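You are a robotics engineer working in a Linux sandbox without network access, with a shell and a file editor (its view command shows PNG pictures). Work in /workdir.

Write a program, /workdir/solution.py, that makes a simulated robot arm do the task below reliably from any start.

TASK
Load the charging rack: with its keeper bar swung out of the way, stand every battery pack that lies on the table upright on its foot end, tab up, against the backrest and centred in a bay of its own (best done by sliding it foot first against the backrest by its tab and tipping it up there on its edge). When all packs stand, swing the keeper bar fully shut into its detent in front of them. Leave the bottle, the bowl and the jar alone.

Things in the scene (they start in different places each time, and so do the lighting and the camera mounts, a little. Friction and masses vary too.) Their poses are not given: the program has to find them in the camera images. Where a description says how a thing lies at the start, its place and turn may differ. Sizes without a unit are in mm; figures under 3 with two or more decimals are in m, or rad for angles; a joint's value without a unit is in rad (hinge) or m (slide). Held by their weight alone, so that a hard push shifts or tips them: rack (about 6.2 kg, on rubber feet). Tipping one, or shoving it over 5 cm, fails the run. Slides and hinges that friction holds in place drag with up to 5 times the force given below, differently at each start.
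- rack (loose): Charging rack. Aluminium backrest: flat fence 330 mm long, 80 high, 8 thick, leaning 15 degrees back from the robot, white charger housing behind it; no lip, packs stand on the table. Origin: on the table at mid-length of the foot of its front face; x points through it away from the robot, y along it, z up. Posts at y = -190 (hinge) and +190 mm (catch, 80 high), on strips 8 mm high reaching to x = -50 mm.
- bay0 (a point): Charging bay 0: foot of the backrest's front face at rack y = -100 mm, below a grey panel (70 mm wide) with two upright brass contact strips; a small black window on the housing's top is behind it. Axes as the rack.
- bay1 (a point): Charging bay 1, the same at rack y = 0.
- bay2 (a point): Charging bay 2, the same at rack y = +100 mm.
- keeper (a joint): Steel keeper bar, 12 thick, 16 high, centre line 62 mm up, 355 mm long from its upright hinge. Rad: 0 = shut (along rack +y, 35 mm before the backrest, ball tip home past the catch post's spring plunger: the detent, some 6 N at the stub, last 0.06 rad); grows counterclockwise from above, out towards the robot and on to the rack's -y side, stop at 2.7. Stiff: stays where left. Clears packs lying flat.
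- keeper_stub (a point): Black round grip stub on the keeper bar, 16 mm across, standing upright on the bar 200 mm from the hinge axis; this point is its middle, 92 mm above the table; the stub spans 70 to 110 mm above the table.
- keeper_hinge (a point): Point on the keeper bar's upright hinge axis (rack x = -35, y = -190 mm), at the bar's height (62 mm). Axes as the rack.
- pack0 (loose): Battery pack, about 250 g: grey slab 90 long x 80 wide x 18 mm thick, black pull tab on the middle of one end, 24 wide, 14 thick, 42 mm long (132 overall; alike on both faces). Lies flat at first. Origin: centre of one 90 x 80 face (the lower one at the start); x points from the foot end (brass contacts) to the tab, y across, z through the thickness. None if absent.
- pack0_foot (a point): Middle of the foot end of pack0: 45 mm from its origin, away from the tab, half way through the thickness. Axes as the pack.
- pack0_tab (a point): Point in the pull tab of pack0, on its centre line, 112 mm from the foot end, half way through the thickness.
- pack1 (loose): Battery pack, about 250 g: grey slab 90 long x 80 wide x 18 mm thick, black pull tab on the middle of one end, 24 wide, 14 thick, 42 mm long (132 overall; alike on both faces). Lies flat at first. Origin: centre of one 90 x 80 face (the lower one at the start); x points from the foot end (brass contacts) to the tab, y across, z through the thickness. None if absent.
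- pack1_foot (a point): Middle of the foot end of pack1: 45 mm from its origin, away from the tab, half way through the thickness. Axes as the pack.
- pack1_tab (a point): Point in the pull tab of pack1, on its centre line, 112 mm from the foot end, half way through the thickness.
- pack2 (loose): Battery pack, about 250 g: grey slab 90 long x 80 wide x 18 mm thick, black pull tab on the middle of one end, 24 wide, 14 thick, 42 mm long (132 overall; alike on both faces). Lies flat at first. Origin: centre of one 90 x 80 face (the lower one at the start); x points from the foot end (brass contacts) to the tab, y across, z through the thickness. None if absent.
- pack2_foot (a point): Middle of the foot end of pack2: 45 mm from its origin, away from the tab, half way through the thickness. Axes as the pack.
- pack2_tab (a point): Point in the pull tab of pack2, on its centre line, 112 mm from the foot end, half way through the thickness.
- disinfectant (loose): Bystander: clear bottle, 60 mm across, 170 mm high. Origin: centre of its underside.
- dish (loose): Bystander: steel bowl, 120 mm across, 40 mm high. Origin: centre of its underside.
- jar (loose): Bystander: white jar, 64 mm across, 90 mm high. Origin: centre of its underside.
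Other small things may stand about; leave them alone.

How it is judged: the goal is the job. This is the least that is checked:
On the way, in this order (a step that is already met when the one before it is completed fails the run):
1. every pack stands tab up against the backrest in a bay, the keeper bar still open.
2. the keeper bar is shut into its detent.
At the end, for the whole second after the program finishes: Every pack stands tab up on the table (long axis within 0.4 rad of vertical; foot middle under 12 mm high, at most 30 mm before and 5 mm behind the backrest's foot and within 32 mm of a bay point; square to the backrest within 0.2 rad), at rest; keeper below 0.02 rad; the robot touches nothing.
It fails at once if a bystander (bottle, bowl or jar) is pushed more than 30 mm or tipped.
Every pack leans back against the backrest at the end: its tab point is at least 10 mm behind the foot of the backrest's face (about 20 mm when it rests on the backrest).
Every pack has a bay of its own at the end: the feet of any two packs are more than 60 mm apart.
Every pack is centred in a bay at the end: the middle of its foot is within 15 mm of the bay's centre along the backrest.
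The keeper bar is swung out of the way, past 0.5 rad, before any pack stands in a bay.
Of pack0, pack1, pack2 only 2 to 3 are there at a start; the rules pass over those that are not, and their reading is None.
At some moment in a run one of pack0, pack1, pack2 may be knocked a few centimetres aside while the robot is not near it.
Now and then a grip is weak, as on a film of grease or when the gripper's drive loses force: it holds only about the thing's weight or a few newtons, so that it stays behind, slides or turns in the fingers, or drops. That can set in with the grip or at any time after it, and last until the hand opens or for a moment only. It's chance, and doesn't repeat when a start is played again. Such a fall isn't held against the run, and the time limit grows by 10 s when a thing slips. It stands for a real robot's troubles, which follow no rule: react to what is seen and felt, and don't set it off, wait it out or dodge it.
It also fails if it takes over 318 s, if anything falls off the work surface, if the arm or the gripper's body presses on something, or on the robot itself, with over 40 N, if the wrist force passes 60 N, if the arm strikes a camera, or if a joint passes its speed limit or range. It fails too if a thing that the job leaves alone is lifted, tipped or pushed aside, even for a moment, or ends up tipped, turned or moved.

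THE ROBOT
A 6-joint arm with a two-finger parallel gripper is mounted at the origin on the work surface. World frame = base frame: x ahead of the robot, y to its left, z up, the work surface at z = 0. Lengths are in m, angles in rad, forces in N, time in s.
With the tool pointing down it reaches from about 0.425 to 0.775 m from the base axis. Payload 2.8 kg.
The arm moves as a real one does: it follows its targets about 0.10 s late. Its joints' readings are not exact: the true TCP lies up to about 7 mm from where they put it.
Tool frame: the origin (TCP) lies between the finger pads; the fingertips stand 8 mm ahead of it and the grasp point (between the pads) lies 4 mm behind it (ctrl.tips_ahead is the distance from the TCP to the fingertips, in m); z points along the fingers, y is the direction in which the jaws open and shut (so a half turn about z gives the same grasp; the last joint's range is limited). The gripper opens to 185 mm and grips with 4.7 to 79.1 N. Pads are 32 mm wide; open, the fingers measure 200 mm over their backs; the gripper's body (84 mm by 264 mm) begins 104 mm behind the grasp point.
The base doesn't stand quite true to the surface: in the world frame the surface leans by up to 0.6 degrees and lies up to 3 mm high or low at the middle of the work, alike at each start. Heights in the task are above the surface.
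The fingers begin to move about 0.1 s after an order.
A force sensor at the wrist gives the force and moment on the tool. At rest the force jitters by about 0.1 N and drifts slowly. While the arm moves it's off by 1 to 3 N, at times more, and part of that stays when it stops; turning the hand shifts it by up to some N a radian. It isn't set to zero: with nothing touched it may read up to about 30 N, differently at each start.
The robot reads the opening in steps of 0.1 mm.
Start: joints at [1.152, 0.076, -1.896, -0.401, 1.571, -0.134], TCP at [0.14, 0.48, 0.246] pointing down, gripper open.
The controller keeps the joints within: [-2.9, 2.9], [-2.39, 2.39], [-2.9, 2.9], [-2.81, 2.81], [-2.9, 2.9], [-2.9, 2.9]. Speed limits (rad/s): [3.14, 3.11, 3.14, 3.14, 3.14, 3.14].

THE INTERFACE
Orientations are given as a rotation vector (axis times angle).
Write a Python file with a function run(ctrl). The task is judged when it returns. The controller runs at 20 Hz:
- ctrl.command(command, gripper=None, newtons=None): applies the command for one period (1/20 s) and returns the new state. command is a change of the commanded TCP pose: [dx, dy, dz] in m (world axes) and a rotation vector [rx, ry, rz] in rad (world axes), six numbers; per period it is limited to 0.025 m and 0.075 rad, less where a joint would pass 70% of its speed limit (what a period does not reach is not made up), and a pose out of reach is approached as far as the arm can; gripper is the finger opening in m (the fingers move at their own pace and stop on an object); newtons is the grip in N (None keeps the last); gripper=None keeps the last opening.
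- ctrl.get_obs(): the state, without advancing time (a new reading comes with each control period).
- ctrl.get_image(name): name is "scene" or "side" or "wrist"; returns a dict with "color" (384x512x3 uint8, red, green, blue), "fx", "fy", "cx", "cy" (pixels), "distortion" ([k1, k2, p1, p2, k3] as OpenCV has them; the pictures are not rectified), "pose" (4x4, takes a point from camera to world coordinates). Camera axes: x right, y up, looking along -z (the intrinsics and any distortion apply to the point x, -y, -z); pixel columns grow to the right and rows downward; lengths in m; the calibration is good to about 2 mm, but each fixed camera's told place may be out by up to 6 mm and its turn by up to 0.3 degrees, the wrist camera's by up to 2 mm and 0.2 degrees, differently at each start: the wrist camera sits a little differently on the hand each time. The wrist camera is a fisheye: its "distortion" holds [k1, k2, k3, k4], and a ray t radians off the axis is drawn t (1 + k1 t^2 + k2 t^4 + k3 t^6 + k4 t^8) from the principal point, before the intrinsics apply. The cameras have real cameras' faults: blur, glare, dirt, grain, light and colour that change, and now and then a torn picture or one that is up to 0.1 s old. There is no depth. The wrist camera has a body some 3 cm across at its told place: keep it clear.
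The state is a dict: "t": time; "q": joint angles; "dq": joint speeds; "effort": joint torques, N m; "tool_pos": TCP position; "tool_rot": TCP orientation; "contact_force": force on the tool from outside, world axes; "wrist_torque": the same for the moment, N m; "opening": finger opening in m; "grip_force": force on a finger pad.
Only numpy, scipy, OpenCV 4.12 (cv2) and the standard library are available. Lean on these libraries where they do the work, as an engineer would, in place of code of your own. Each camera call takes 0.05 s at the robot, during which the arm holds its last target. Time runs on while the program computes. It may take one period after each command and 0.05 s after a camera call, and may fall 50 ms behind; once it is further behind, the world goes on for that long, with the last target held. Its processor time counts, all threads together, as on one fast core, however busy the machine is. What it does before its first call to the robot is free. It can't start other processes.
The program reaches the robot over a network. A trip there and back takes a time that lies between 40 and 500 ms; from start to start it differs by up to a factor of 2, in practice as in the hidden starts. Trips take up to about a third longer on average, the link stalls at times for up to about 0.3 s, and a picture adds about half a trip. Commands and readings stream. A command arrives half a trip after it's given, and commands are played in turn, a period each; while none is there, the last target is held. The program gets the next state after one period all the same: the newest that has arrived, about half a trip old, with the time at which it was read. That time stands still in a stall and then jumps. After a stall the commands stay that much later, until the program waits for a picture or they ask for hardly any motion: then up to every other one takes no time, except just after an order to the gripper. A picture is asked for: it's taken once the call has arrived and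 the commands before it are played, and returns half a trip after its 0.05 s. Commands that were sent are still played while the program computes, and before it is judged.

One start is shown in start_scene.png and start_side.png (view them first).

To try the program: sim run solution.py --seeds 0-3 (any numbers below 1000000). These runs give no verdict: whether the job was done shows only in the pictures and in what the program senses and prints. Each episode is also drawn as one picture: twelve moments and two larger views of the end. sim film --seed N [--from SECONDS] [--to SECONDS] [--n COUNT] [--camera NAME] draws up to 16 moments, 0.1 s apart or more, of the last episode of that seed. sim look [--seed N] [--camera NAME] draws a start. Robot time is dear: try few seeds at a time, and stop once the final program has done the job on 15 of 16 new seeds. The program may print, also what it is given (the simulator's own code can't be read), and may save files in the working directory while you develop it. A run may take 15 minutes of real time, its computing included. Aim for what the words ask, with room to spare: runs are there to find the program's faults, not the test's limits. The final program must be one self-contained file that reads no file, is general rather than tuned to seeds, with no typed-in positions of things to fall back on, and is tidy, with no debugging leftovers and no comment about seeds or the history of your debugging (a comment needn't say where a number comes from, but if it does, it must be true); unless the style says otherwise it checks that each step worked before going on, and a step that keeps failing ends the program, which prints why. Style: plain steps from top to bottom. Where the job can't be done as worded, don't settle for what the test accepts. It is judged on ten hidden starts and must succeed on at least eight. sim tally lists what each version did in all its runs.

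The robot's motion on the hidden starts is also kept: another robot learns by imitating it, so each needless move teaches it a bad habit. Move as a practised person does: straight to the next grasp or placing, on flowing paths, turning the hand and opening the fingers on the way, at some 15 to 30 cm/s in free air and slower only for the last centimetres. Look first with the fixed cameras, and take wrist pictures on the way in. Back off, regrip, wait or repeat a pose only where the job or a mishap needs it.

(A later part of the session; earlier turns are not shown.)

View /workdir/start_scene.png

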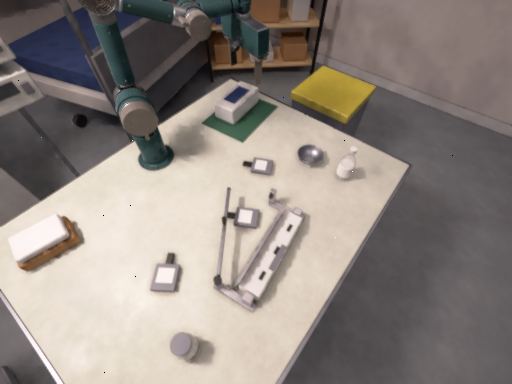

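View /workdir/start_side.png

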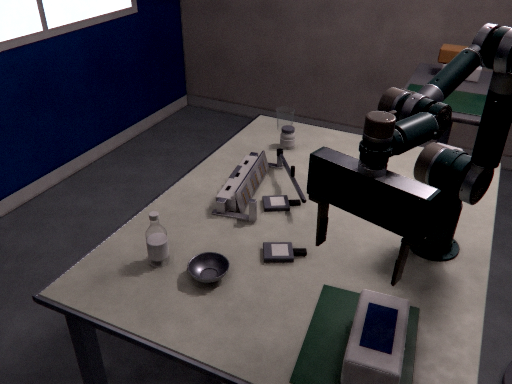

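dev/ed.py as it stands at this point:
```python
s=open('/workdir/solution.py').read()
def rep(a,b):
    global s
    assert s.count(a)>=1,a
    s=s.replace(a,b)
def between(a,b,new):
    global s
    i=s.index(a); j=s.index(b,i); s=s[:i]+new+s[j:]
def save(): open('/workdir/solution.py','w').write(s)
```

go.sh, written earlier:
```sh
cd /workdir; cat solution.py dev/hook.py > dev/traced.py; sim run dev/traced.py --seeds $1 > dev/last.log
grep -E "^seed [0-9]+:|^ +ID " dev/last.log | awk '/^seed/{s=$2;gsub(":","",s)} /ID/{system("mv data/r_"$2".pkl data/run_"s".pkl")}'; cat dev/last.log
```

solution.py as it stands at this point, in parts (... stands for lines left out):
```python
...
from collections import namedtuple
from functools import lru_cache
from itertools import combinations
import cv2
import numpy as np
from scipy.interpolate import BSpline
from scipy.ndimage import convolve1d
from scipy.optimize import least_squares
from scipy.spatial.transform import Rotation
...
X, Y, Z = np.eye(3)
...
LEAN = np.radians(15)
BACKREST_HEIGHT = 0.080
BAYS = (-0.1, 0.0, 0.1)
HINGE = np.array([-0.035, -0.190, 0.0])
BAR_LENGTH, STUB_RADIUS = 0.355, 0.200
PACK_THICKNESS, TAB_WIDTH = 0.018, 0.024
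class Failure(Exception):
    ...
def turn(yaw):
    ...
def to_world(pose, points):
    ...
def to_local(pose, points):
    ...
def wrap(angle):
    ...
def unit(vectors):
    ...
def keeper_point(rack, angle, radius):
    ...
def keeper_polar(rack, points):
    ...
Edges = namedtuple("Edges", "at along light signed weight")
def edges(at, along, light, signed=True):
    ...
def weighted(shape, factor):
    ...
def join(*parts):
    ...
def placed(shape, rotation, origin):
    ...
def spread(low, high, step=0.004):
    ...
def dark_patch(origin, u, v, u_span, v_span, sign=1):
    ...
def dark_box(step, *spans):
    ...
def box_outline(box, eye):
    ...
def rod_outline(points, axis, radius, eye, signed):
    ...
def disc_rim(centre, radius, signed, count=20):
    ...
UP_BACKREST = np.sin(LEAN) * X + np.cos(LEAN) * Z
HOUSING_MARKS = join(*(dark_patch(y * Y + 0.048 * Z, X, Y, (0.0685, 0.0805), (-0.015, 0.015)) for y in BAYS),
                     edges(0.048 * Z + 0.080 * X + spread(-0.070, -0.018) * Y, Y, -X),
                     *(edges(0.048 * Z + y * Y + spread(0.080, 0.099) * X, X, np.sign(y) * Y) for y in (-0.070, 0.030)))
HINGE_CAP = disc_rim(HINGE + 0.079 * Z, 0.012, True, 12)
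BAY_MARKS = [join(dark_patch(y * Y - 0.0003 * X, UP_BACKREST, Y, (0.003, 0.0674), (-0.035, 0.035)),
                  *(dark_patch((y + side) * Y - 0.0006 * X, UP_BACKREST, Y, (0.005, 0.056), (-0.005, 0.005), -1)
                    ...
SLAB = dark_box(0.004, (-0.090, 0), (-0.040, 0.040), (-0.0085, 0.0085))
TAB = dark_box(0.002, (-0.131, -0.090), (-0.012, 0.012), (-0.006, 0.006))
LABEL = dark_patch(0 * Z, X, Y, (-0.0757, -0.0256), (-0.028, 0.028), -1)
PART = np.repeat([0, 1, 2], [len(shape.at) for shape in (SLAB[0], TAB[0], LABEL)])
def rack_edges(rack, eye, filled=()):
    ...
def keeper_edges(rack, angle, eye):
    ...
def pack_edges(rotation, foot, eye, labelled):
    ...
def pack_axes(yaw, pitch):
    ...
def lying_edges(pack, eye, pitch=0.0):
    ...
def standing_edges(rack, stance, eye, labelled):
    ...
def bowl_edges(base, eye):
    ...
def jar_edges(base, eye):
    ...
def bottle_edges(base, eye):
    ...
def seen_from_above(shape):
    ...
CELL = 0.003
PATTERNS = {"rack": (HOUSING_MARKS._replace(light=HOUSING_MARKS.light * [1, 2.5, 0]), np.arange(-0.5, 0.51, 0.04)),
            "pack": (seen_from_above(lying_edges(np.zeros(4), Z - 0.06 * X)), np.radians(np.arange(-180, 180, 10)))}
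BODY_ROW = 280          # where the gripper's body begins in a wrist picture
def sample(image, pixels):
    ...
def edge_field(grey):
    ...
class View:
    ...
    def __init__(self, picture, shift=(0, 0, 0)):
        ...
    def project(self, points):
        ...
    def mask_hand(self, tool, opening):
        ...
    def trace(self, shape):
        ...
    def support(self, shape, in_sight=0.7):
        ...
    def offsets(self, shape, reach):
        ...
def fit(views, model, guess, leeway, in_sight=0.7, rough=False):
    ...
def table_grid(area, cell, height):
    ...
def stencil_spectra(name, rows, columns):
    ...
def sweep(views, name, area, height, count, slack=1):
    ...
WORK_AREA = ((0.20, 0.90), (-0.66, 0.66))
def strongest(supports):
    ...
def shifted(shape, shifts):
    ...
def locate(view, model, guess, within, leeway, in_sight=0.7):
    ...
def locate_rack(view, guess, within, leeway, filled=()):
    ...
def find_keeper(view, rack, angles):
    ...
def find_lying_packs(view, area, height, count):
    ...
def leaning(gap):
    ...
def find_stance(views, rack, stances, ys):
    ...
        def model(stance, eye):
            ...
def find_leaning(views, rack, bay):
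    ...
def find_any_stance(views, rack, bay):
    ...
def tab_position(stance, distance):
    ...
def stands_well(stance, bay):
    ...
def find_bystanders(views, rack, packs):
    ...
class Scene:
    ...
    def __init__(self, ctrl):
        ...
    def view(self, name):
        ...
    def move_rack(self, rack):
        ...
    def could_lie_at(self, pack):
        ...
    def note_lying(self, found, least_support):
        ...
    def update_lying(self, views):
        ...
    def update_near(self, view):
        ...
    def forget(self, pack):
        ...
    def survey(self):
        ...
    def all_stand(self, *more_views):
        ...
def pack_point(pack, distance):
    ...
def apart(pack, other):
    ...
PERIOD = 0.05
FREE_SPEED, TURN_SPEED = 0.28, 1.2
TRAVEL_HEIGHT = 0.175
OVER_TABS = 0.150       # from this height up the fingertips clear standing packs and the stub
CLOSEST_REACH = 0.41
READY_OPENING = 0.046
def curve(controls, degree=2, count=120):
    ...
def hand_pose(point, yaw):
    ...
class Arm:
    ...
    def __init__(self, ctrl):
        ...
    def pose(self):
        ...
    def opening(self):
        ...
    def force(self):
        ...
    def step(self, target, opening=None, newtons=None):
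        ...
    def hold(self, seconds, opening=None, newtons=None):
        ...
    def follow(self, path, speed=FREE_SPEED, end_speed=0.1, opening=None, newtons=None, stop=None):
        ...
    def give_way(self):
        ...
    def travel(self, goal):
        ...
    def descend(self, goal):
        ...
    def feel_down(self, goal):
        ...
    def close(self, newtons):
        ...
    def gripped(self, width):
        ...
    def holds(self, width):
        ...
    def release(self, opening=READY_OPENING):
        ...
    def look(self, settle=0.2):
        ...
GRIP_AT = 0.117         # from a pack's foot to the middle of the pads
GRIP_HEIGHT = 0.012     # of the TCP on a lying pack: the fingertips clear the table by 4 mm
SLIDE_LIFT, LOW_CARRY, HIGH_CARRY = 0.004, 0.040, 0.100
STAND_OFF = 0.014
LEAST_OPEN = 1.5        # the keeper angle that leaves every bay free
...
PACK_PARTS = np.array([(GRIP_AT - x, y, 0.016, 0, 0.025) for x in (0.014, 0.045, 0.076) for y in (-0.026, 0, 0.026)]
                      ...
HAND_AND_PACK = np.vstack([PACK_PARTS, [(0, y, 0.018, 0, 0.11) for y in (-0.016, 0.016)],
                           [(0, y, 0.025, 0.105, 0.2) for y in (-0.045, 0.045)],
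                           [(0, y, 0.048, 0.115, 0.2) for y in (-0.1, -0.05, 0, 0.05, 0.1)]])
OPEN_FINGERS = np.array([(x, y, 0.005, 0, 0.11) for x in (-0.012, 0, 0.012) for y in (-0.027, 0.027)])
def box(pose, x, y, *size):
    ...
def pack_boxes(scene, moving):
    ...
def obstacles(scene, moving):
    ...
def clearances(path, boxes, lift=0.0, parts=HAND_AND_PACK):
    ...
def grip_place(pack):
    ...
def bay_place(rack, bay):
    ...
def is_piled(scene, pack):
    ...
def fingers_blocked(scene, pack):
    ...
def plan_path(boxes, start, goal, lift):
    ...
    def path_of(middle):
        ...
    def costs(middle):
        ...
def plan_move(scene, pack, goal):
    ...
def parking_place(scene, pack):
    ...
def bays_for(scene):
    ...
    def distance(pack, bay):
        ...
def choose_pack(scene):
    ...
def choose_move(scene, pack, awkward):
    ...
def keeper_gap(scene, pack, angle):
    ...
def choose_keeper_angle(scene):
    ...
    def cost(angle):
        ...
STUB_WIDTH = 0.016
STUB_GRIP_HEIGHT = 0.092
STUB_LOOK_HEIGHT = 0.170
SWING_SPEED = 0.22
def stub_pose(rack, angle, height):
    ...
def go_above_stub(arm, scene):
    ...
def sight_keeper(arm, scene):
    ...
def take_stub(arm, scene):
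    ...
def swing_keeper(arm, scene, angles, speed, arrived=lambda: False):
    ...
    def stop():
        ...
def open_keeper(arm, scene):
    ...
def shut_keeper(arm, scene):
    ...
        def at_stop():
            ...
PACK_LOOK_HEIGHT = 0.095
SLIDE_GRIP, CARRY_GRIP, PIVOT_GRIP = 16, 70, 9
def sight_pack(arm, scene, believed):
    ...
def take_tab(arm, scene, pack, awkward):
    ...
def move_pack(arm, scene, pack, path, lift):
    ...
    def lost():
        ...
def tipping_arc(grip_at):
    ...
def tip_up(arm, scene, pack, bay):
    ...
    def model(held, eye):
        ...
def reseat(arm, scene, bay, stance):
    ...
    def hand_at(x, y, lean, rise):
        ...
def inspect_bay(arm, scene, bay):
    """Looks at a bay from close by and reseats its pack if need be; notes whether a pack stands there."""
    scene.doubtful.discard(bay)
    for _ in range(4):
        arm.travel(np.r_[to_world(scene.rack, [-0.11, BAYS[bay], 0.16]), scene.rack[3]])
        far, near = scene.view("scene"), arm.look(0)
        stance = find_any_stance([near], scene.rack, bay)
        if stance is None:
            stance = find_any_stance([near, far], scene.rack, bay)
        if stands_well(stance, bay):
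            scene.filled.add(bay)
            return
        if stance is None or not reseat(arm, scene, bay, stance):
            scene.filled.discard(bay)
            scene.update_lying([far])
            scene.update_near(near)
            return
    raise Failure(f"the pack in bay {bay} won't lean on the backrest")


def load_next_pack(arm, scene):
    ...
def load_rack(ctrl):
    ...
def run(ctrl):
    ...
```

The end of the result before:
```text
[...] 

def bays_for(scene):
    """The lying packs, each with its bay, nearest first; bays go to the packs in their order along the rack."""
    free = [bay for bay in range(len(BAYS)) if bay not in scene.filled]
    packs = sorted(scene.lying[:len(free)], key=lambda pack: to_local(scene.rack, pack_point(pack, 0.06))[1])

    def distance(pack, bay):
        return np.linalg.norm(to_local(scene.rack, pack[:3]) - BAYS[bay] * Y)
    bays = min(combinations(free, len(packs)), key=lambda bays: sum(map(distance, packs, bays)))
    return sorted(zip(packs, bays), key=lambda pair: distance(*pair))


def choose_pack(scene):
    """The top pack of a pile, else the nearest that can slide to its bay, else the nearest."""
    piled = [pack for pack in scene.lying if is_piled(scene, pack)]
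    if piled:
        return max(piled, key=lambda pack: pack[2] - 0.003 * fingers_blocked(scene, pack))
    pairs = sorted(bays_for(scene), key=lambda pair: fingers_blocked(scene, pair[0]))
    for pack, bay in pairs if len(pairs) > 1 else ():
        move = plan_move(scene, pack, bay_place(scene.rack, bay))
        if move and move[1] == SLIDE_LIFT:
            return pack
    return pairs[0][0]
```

```bash
cd /workdir && python3 - <<'E'
import sys; sys.path.insert(0,'dev')
import ed
ed.rep("""            stance = find_any_stance([near, far], scene.rack, bay)
""","""            stance = find_any_stance([near, far], scene.rack, bay)
        if stance is None:
            stance = find_leaning([near], scene.rack, bay)
""")
ed.save()
E
bash dev/go.sh 1,2,18,27
```

```text
seed 1: ran (52.52 s, 2.0 s of it while the program computed)
  peaks (forces smoothed over 0.04 s; joint_speed as a share of its limit): {'wrist_N': 14.89, 'joint_speed': 0.49}
  printed:
      4.9-  4.9 i2 locate_rack (array([ 0.6653, -0.0262, -0.0055,  0.1277]), 'd', array([-3.5,  3.9, -5.5, -7.4]), 0.55)
      4.5-  4.9 i2 sight_keeper 0.3423
      6.5-  8.6 i2 swing_keeper (True, 2.02, 0.015872)
     11.7- 11.7 i5 find_lying_packs [0.88, 0.92, 0.41, 0.28]
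     11.3- 11.7 i5 sight_pack (array([ 0.5423, -0.1241, -0.0054, -0.2286]), array([ -4.2,   0.8,   2.2, -16.3]))
     11.7- 13.3 i6 take_tab True
     13.3- 13.3 i6 choose_move (1, 0.004)
     13.3- 14.6 i6 move_pack True
     15.0- 15.0 i7 locate_rack (array([ 0.6631, -0.0275, -0.0049,  0.1285]), 'd', array([-2.2, -1.3,  0.6,  0.8]), 0.41)
     15.0- 15.0 i7 tipping_arc 0.1175
     14.6- 17.7 i7 tip_up True
     18.4- 18.4 i9 locate_rack (array([ 0.663 , -0.027 , -0.0055,  0.1275]), 'd', array([-2.3, -0.9,  0. , -0.2]), 0.95)
     18.4- 18.4 i9 find_stance (5, ['W'], array([-0.0061, -0.0002,  0.3257]), 'tab', 0.0212, 0.67)
     21.4- 21.4 i10 find_lying_packs [0.83, 0.42, 0.36, 0.33]
     21.0- 21.4 i10 sight_pack (array([ 0.4356, -0.3766, -0.005 , -0.6799]), array([-0.4,  3.5,  0.9, -3.3]))
     23.0- 23.0 i11 find_stance (5, ['F'], array([-0.0001, -0.0015,  0.255 ]), 'tab', 0.0195, 0.85)
     21.4- 23.1 i11 take_tab True
     23.1- 23.1 i11 choose_move (0, 0.004)
     23.1- 25.1 i11 move_pack True
     25.5- 25.5 i12 locate_rack (array([ 0.6636, -0.0268, -0.0043,  0.1294]), 'd', array([0.6, 0.2, 1.2, 1.9]), 0.49)
     25.5- 25.5 i12 tipping_arc 0.1177
     25.1- 28.1 i12 tip_up True
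     28.9- 28.9 i14 locate_rack (array([ 0.6633, -0.0268, -0.0047,  0.1281]), 'd', array([0.3, 0.3, 0.8, 0.5]), 0.93)
     28.9- 28.9 i14 find_stance (5, ['W'], array([-0.0027, -0.1015,  0.3034]), 'tab', 0.0222, 0.85)
     31.1- 31.1 i16 find_stance (5, ['F', 'F'], array([-0.0061, -0.0996,  0.3298]), 'tab', 0.0216, 0.96)
     31.1- 31.1 i16 find_stance (5, ['F', 'F'], array([-0.0004,  0.0006,  0.2807]), 'tab', 0.022, 0.8)
     31.7- 31.7 i17 locate_rack (array([ 0.6486, -0.0325, -0.0046,  0.1285]), 'd', array([-14.7,  -5.7,   0.1,   0.4]), 0.02)
     31.1- 31.7 i17 sight_keeper 1.9919
     33.3- 36.3 i17 swing_keeper (False, 0.011, 0.028287999999999997)
     38.2- 38.2 i18 locate_rack (array([ 0.6661, -0.0267, -0.0062,  0.1278]), 'd', array([ 2.8,  0.1, -1.6, -0.3]), 0.7)
     37.8- 38.2 i18 sight_keeper 0.058
     39.7- 39.7 i19 locate_rack (array([ 0.6665, -0.0262, -0.0068,  0.1257]), 'd', array([ 3.3,  0.6, -2.2, -2.4]), 0.93)
     38.9- 39.7 i19 sight_keeper 0.0718
     43.6- 43.6 i20 locate_rack (array([ 0.6665, -0.0264, -0.0072,  0.1294]), 'd', array([ 3.2,  0.4, -2.6,  1.3]), 0.96)
     43.2- 43.6 i20 sight_keeper 0.1316
     47.6- 47.6 i21 locate_rack (array([ 0.6661, -0.0263, -0.0063,  0.128 ]), 'd', array([ 2.9,  0.5, -1.6, -0.1]), 0.97)
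     47.1- 47.6 i21 sight_keeper 0.215
    Stopped: the keeper's stub can't be gripped.
    ID f3f1b000
seed 2: stopped at 26.42 s: the force at the wrist passed 60 N (26.42 s, 2.12 s of it while the program computed)
  peaks (forces smoothed over 0.04 s; joint_speed as a share of its limit): {'wrist_N': 60.23, 'joint_speed': 0.5}
  printed:
      5.5-  5.5 i2 locate_rack (array([ 0.6659, -0.0804, -0.0054, -0.1292]), 'd', array([-4.5, -4.3, -5.3, -7.1]), 0.9)
      5.0-  5.5 i2 sight_keeper 0.5103
      7.1-  9.0 i2 swing_keeper (True, 1.9, 0.015743999999999998)
     13.0- 13.0 i5 find_lying_packs [0.9, 0.75, 0.49, 0.33]
     12.5- 13.0 i5 sight_pack (array([ 0.5554,  0.0015, -0.0052, -0.457 ]), array([-1.5, -1.9,  1.8, -5.9]))
     13.0- 14.8 i6 take_tab True
     14.8- 14.8 i6 choose_move (1, 0.004)
     14.8- 16.2 i6 move_pack True
     16.7- 16.7 i7 locate_rack (array([ 0.6637, -0.0821, -0.0116, -0.1287]), 'd', array([-2.2, -1.8, -6.2,  0.5]), 0.7)
     16.7- 16.7 i7 tipping_arc 0.1166
     16.2- 19.4 i7 tip_up True
     20.4- 20.4 i9 locate_rack (array([ 0.6658, -0.0819, -0.0064, -0.13  ]), 'd', array([ 2.1,  0.2,  5.2, -1.3]), 0.96)
     20.4- 20.4 i9 find_stance (5, ['W'], array([-0.0097, -0.0103,  0.3765]), 'tab', 0.0231, 0.73)
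     22.4- 22.4 i11 find_stance (82, ['W'], array([ 0.0002, -0.0281, -0.1004]), 'tab', -0.02, 0.64)
seed 18: ran (61.39 s, 2.05 s of it while the program computed)
  peaks (forces smoothed over 0.04 s; joint_speed as a share of its limit): {'wrist_N': 16.13, 'joint_speed': 0.5}
  printed:
      4.6-  4.6 i2 locate_rack (array([ 0.6631,  0.0658, -0.0051, -0.1323]), 'd', array([-7.4, -4.9, -5. , -2.2]), 0.68)
      4.0-  4.6 i2 sight_keeper 0.7366
      6.2-  7.5 i2 swing_keeper (True, 1.5, 0.015743999999999998)
     10.5- 10.5 i5 find_lying_packs [0.9, 0.34, 0.18, 0.41]
     10.0- 10.5 i5 sight_pack (array([ 0.5991,  0.0261, -0.0054,  0.0629]), array([-3.9,  2.5,  3.2, -9.6]))
     10.5- 12.3 i6 take_tab True
     12.3- 12.3 i6 choose_move (1, 0.004)
     12.3- 13.5 i6 move_pack True
     14.0- 14.0 i7 locate_rack (array([ 0.6626,  0.0643, -0.0035, -0.1322]), 'd', array([-0.5, -1.4,  1.6,  0.2]), 0.71)
     14.0- 14.0 i7 tipping_arc 0.1172
     13.5- 16.6 i7 tip_up True
     17.4- 17.4 i9 locate_rack (array([ 0.6628,  0.0653, -0.0039, -0.1333]), 'd', array([ 0.2,  0.9, -0.4, -1.2]), 0.94)
     17.4- 17.4 i9 find_stance (5, ['W'], array([-0.006 ,  0.0025,  0.3267]), 'tab', 0.0214, 0.87)
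     20.5- 20.5 i10 find_lying_packs [0.87, 0.41, 0.43, 0.29]
     20.0- 20.5 i10 sight_pack (array([ 0.4133, -0.4254, -0.0026, -1.4997]), array([0.1, 3. , 0.5, 7.3]))
     22.1- 22.1 i11 find_stance (5, ['F'], array([0.0006, 0.0007, 0.2717]), 'tab', 0.022, 0.92)
     20.5- 22.2 i11 take_tab True
     22.2- 22.2 i11 choose_move (0, 0.1)
     22.2- 25.2 i11 move_pack True
     25.6- 25.6 i12 locate_rack (array([ 0.663 ,  0.065 , -0.0032, -0.1326]), 'd', array([ 0.2, -0.3,  0.8,  0.7]), 0.55)
     25.6- 25.6 i12 tipping_arc 0.1173
     25.2- 28.3 i12 tip_up True
     29.1- 29.1 i14 locate_rack (array([ 0.6633,  0.0657, -0.0039, -0.1328]), 'd', array([ 0.3,  0.7, -0.7, -0.2]), 0.93)
     29.1- 29.1 i14 find_stance (5, ['W'], array([-0.0058, -0.1024,  0.3251]), 'tab', 0.0214, 0.87)
     31.4- 31.4 i16 find_stance (5, ['F', 'F'], array([-0.003 , -0.0996,  0.2987]), 'tab', 0.0214, 1.08)
     31.4- 31.4 i16 find_stance (5, ['F', 'F'], array([-0.0033,  0.0028,  0.3031]), 'tab', 0.0215, 0.97)
     32.1- 32.1 i17 locate_rack (array([ 0.6579,  0.0622, -0.0062, -0.1325]), 'd', array([-5.3, -3.5, -2.3,  0.3]), 0.26)
     31.4- 32.1 i17 sight_keeper 1.496
     33.7- 36.3 i17 swing_keeper (False, 0.009, 0.028287999999999997)
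     38.3- 38.3 i18 locate_rack (array([ 0.6638,  0.0664, -0.0038, -0.133 ]), 'd', array([ 0.6,  0.7,  0.1, -0.2]), 0.91)
     37.8- 38.3 i18 sight_keeper 0.0536
     39.6- 39.6 i19 locate_rack (array([ 0.6637,  0.0661, -0.0043, -0.126 ]), 'd', array([ 0.5,  0.3, -0.5,  6.8]), 0.89)
     39.2- 39.6 i19 sight_keeper 0.0496
     41.2- 43.2 i19 swing_keeper (True, -0.055, 0.048)
     45.2- 45.2 i20 locate_rack (array([ 0.6637,  0.0663, -0.003 , -0.1302]), 'd', array([0.4, 0.5, 0.9, 2.6]), 0.89)
     44.7- 45.2 i20 sight_keeper 0.0526
     46.5- 46.5 i21 locate_rack (array([ 0.6638,  0.0662, -0.0044, -0.1261]), 'd', array([ 0.5,  0.5, -0.5,  6.7]), 0.89)
     46.0- 46.5 i21 sight_keeper 0.0491
     48.1- 50.1 i21 swing_keeper (True, -0.056, 0.047104)
     52.1- 52.1 i22 locate_rack (array([ 0.6638,  0.0663, -0.0036, -0.1322]), 'd', array([0.6, 0.6, 0.2, 0.6]), 0.89)
     51.6- 52.1 i22 sight_keeper 0.0535
     53.4- 53.4 i23 locate_rack (array([ 0.6638,  0.0662, -0.0045, -0.1253]), 'd', array([ 0.5,  0.5, -0.6,  7.5]), 0.89)
     53.0- 53.4 i23 sight_keeper 0.0483
     55.0- 57.0 i23 swing_keeper (True, -0.057, 0.04736)
     58.9- 58.9 i24 locate_rack (array([ 0.6639,  0.0664, -0.0035, -0.1311]), 'd', array([0.6, 0.6, 0.4, 1.7]), 0.88)
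     58.5- 58.9 i24 sight_keeper 0.0534
    Stopped: the keeper won't go into its detent.
    ID 02c42690
seed 27: ran (74.55 s, 3.33 s of it while the program computed)
  peaks (forces smoothed over 0.04 s; joint_speed as a share of its limit): {'wrist_N': 41.47, 'joint_speed': 0.5}
  printed:
      4.9-  4.9 i2 locate_rack (array([ 0.6804,  0.0027, -0.0068, -0.0579]), 'd', array([-4.3, -4.9, -6.6, -4.4]), 0.85)
      4.4-  4.9 i2 sight_keeper 0.892
      6.6-  7.7 i2 swing_keeper (True, 1.5, 0.015743999999999998)
     11.3- 11.3 i5 find_lying_packs [0.72, 0.41, 0.6, 0.28]
     10.8- 11.3 i5 sight_pack (array([ 0.5123,  0.0121, -0.0073, -0.5683]), array([-2.9,  2.5, -1.5, -7.8]))
     11.3- 13.1 i6 take_tab True
     13.1- 13.1 i6 choose_move (1, 0.004)
     13.1- 14.5 i6 move_pack True
     15.1- 15.1 i7 locate_rack (array([ 0.6815,  0.002 , -0.0052, -0.0585]), 'd', array([ 1.1, -0.8,  1.6, -0.7]), 0.78)
     15.1- 15.1 i7 tipping_arc 0.1169
     14.5- 15.9 i7 tip_up False
    A pack slipped; taking it again.
     18.9- 18.9 i10 find_lying_packs [0.68, 0.51, 0.47, 0.37]
     18.4- 18.9 i10 sight_pack (array([ 0.6691,  0.0012, -0.0058, -0.0599]), array([ 1. , -5.4, -2.2,  1.2]))
     18.9- 20.7 i11 take_tab True
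     20.7- 20.7 i11 choose_move (1, 0.004)
     20.7- 21.7 i11 move_pack True
     22.2- 22.2 i12 locate_rack (array([ 0.6815,  0.002 , -0.0053, -0.0587]), 'd', array([ 0. ,  0. , -0.1, -0.1]), 0.78)
     22.2- 22.2 i12 tipping_arc 0.1174
     21.7- 24.9 i12 tip_up True
     26.1- 26.1 i15 locate_rack (array([ 0.6813,  0.0019, -0.0057, -0.0575]), 'd', array([-0.2, -0.1, -0.4,  1.1]), 0.98)
     26.1- 26.1 i15 find_stance (5, ['W'], array([-0.0059,  0.0002,  0.3312]), 'tab', 0.022, 0.92)
     29.5- 29.5 i16 find_lying_packs [0.81, 0.44, 0.44, 0.33]
     29.0- 29.5 i16 sight_pack (array([ 0.4451,  0.4237, -0.0076,  0.6069]), array([ 2.7, -4.3, -1.9, -6.7]))
     31.1- 31.1 i17 find_stance (5, ['F'], array([ 0.001 , -0.0045,  0.2657]), 'tab', 0.0217, 0.78)
     29.5- 31.3 i17 take_tab True
     31.3- 31.3 i17 choose_move (2, 0.004)
     31.3- 33.6 i17 move_pack True
     34.2- 34.2 i18 locate_rack (array([ 0.6815,  0.0015, -0.0052, -0.0566]), 'd', array([ 0.2, -0.5,  0.5,  0.9]), 0.76)
     34.2- 34.2 i18 tipping_arc 0.1172
     33.6- 36.9 i18 tip_up True
     38.0- 38.0 i20 locate_rack (array([ 0.6813,  0.0017, -0.0058, -0.0566]), 'd', array([-0.2,  0.3, -0.6,  0. ]), 0.99)
     38.0- 38.0 i20 find_stance (5, ['W'], array([-0.0026,  0.0999,  0.3047]), 'tab', 0.0224, 0.9)
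     40.9- 40.9 i21 find_lying_packs [0.82, 0.5, 0.43, 0.39]
     40.4- 40.9 i21 sight_pack (array([ 0.6362, -0.323 ,  0.0023, -0.5306]), array([-4. ,  0.2,  5.5, -8.4]))
     42.6- 42.6 i22 find_stance (5, ['F'], array([ 0.001 , -0.0053,  0.2688]), 'tab', 0.0221, 0.74)
     42.6- 42.6 i22 find_stance (5, ['F'], array([-0.0023,  0.0954,  0.291 ]), 'tab', 0.0212, 0.8)
     40.9- 42.8 i22 take_tab True
     42.8- 42.8 i22 choose_move (0, 0.1)
     42.8- 45.0 i22 move_pack True
     45.5- 45.5 i23 locate_rack (array([ 0.6816,  0.0026, -0.005 , -0.0557]), 'd', array([0.3, 0.9, 0.8, 1. ]), 0.73)
     45.5- 45.5 i23 tipping_arc 0.1173
     45.0- 46.4 i23 tip_up False
    A pack slipped; taking it again.
     48.5- 48.5 i25 find_lying_packs [0.74, 0.39, 0.38, 0.5]
     47.9- 48.5 i25 sight_pack (array([ 0.6689, -0.0959, -0.0056, -0.0518]), array([ -2.4,  10.1,  -1.6, 179.6]))
     50.2- 50.2 i26 find_stance (5, ['F'], array([ 0.0009, -0.0124,  0.2692]), 'tab', 0.022, 0.73)
     50.2- 50.2 i26 find_stance (5, ['F'], array([-0.0059,  0.0957,  0.3205]), 'tab', 0.0208, 0.82)
     48.5- 50.3 i26 take_tab True
     50.3- 50.3 i26 choose_move (0, 0.004)
     50.3- 51.4 i26 move_pack True
     52.0- 52.0 i27 locate_rack (array([ 0.6816,  0.0026, -0.005 , -0.0552]), 'd', array([-0. , -0. , -0.1,  0.5]), 0.73)
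     52.0- 52.0 i27 tipping_arc 0.1176
     51.4- 54.6 i27 tip_up True
     55.6- 55.6 i29 locate_rack (array([ 0.6816,  0.0025, -0.0059, -0.0571]), 'd', array([ 0.1, -0. , -0.9, -2. ]), 0.98)
     55.6- 55.6 i29 find_stance (5, ['W'], array([-0.0028, -0.1004,  0.305 ]), 'tab', 0.0223, 0.94)
     58.0- 58.0 i31 find_stance (5, ['F', 'F'], array([ 0.0008, -0.1011,  0.2774]), 'tab', 0.0228, 0.99)
     58.0- 58.0 i31 find_stance (5, ['F', 'F'], array([ 0.0003, -0.0011,  0.2748]), 'tab', 0.0221, 0.86)
     58.0- 58.0 i31 find_stance (5, ['F', 'F'], array([-0.0058,  0.1008,  0.3214]), 'tab', 0.0211, 0.9)
     58.7- 58.7 i32 locate_rack (array([ 0.6666,  0.0175, -0.0059, -0.0571]), 'd', array([-15.,  15.,   0.,   0.]), 0.08)
     58.0- 58.7 i32 sight_keeper 1.513
     60.4- 63.1 i32 swing_keeper (False, 0.008, 0.030591999999999998)
     65.2- 65.2 i33 locate_rack (array([ 0.6804,  0.0033, -0.0078, -0.0581]), 'd', array([-1.3,  0.8, -1.9, -0.9]), 0.97)
     64.6- 65.2 i33 sight_keeper 0.0573
     66.6- 66.6 i34 locate_rack (array([ 0.6811,  0.004 , -0.0079, -0.0618]), 'd', array([-0.5,  1.4, -2. , -4.7]), 0.97)
     66.1- 66.6 i34 sight_keeper 0.0604
     68.2- 70.3 i34 swing_keeper (False, -0.037, 0.049024)
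     72.3- 72.3 i35 locate_rack (array([ 0.6803,  0.0035, -0.0074, -0.058 ]), 'd', array([-1.3,  1. , -1.5, -0.9]), 0.97)
     71.8- 72.3 i35 sight_keeper -0.0117
     72.8- 72.8 i37 find_stance (5, ['F', 'F', 'W'], array([-0.0043, -0.1006,  0.3081]), 'tab', 0.0211, 0.94)
     72.8- 72.8 i37 find_stance (5, ['F', 'F', 'W'], array([-0.004 ,  0.0003,  0.3049]), 'tab', 0.021, 0.97)
     72.8- 72.8 i37 find_stance (5, ['F', 'F', 'W'], array([-0.0051,  0.0995,  0.3209]), 'tab', 0.0216, 0.94)
    Done: 3 packs stand in the rack and the keeper is shut.
    ID 6637b62a
seed 1 drawn, picture: /workdir/pics/film_47_1.png
seed 2 drawn, picture: /workdir/pics/film_47_2.png
seed 18 drawn, picture: /workdir/pics/film_47_18.png
seed 27 drawn, picture: /workdir/pics/film_47_27.png
4 run
```

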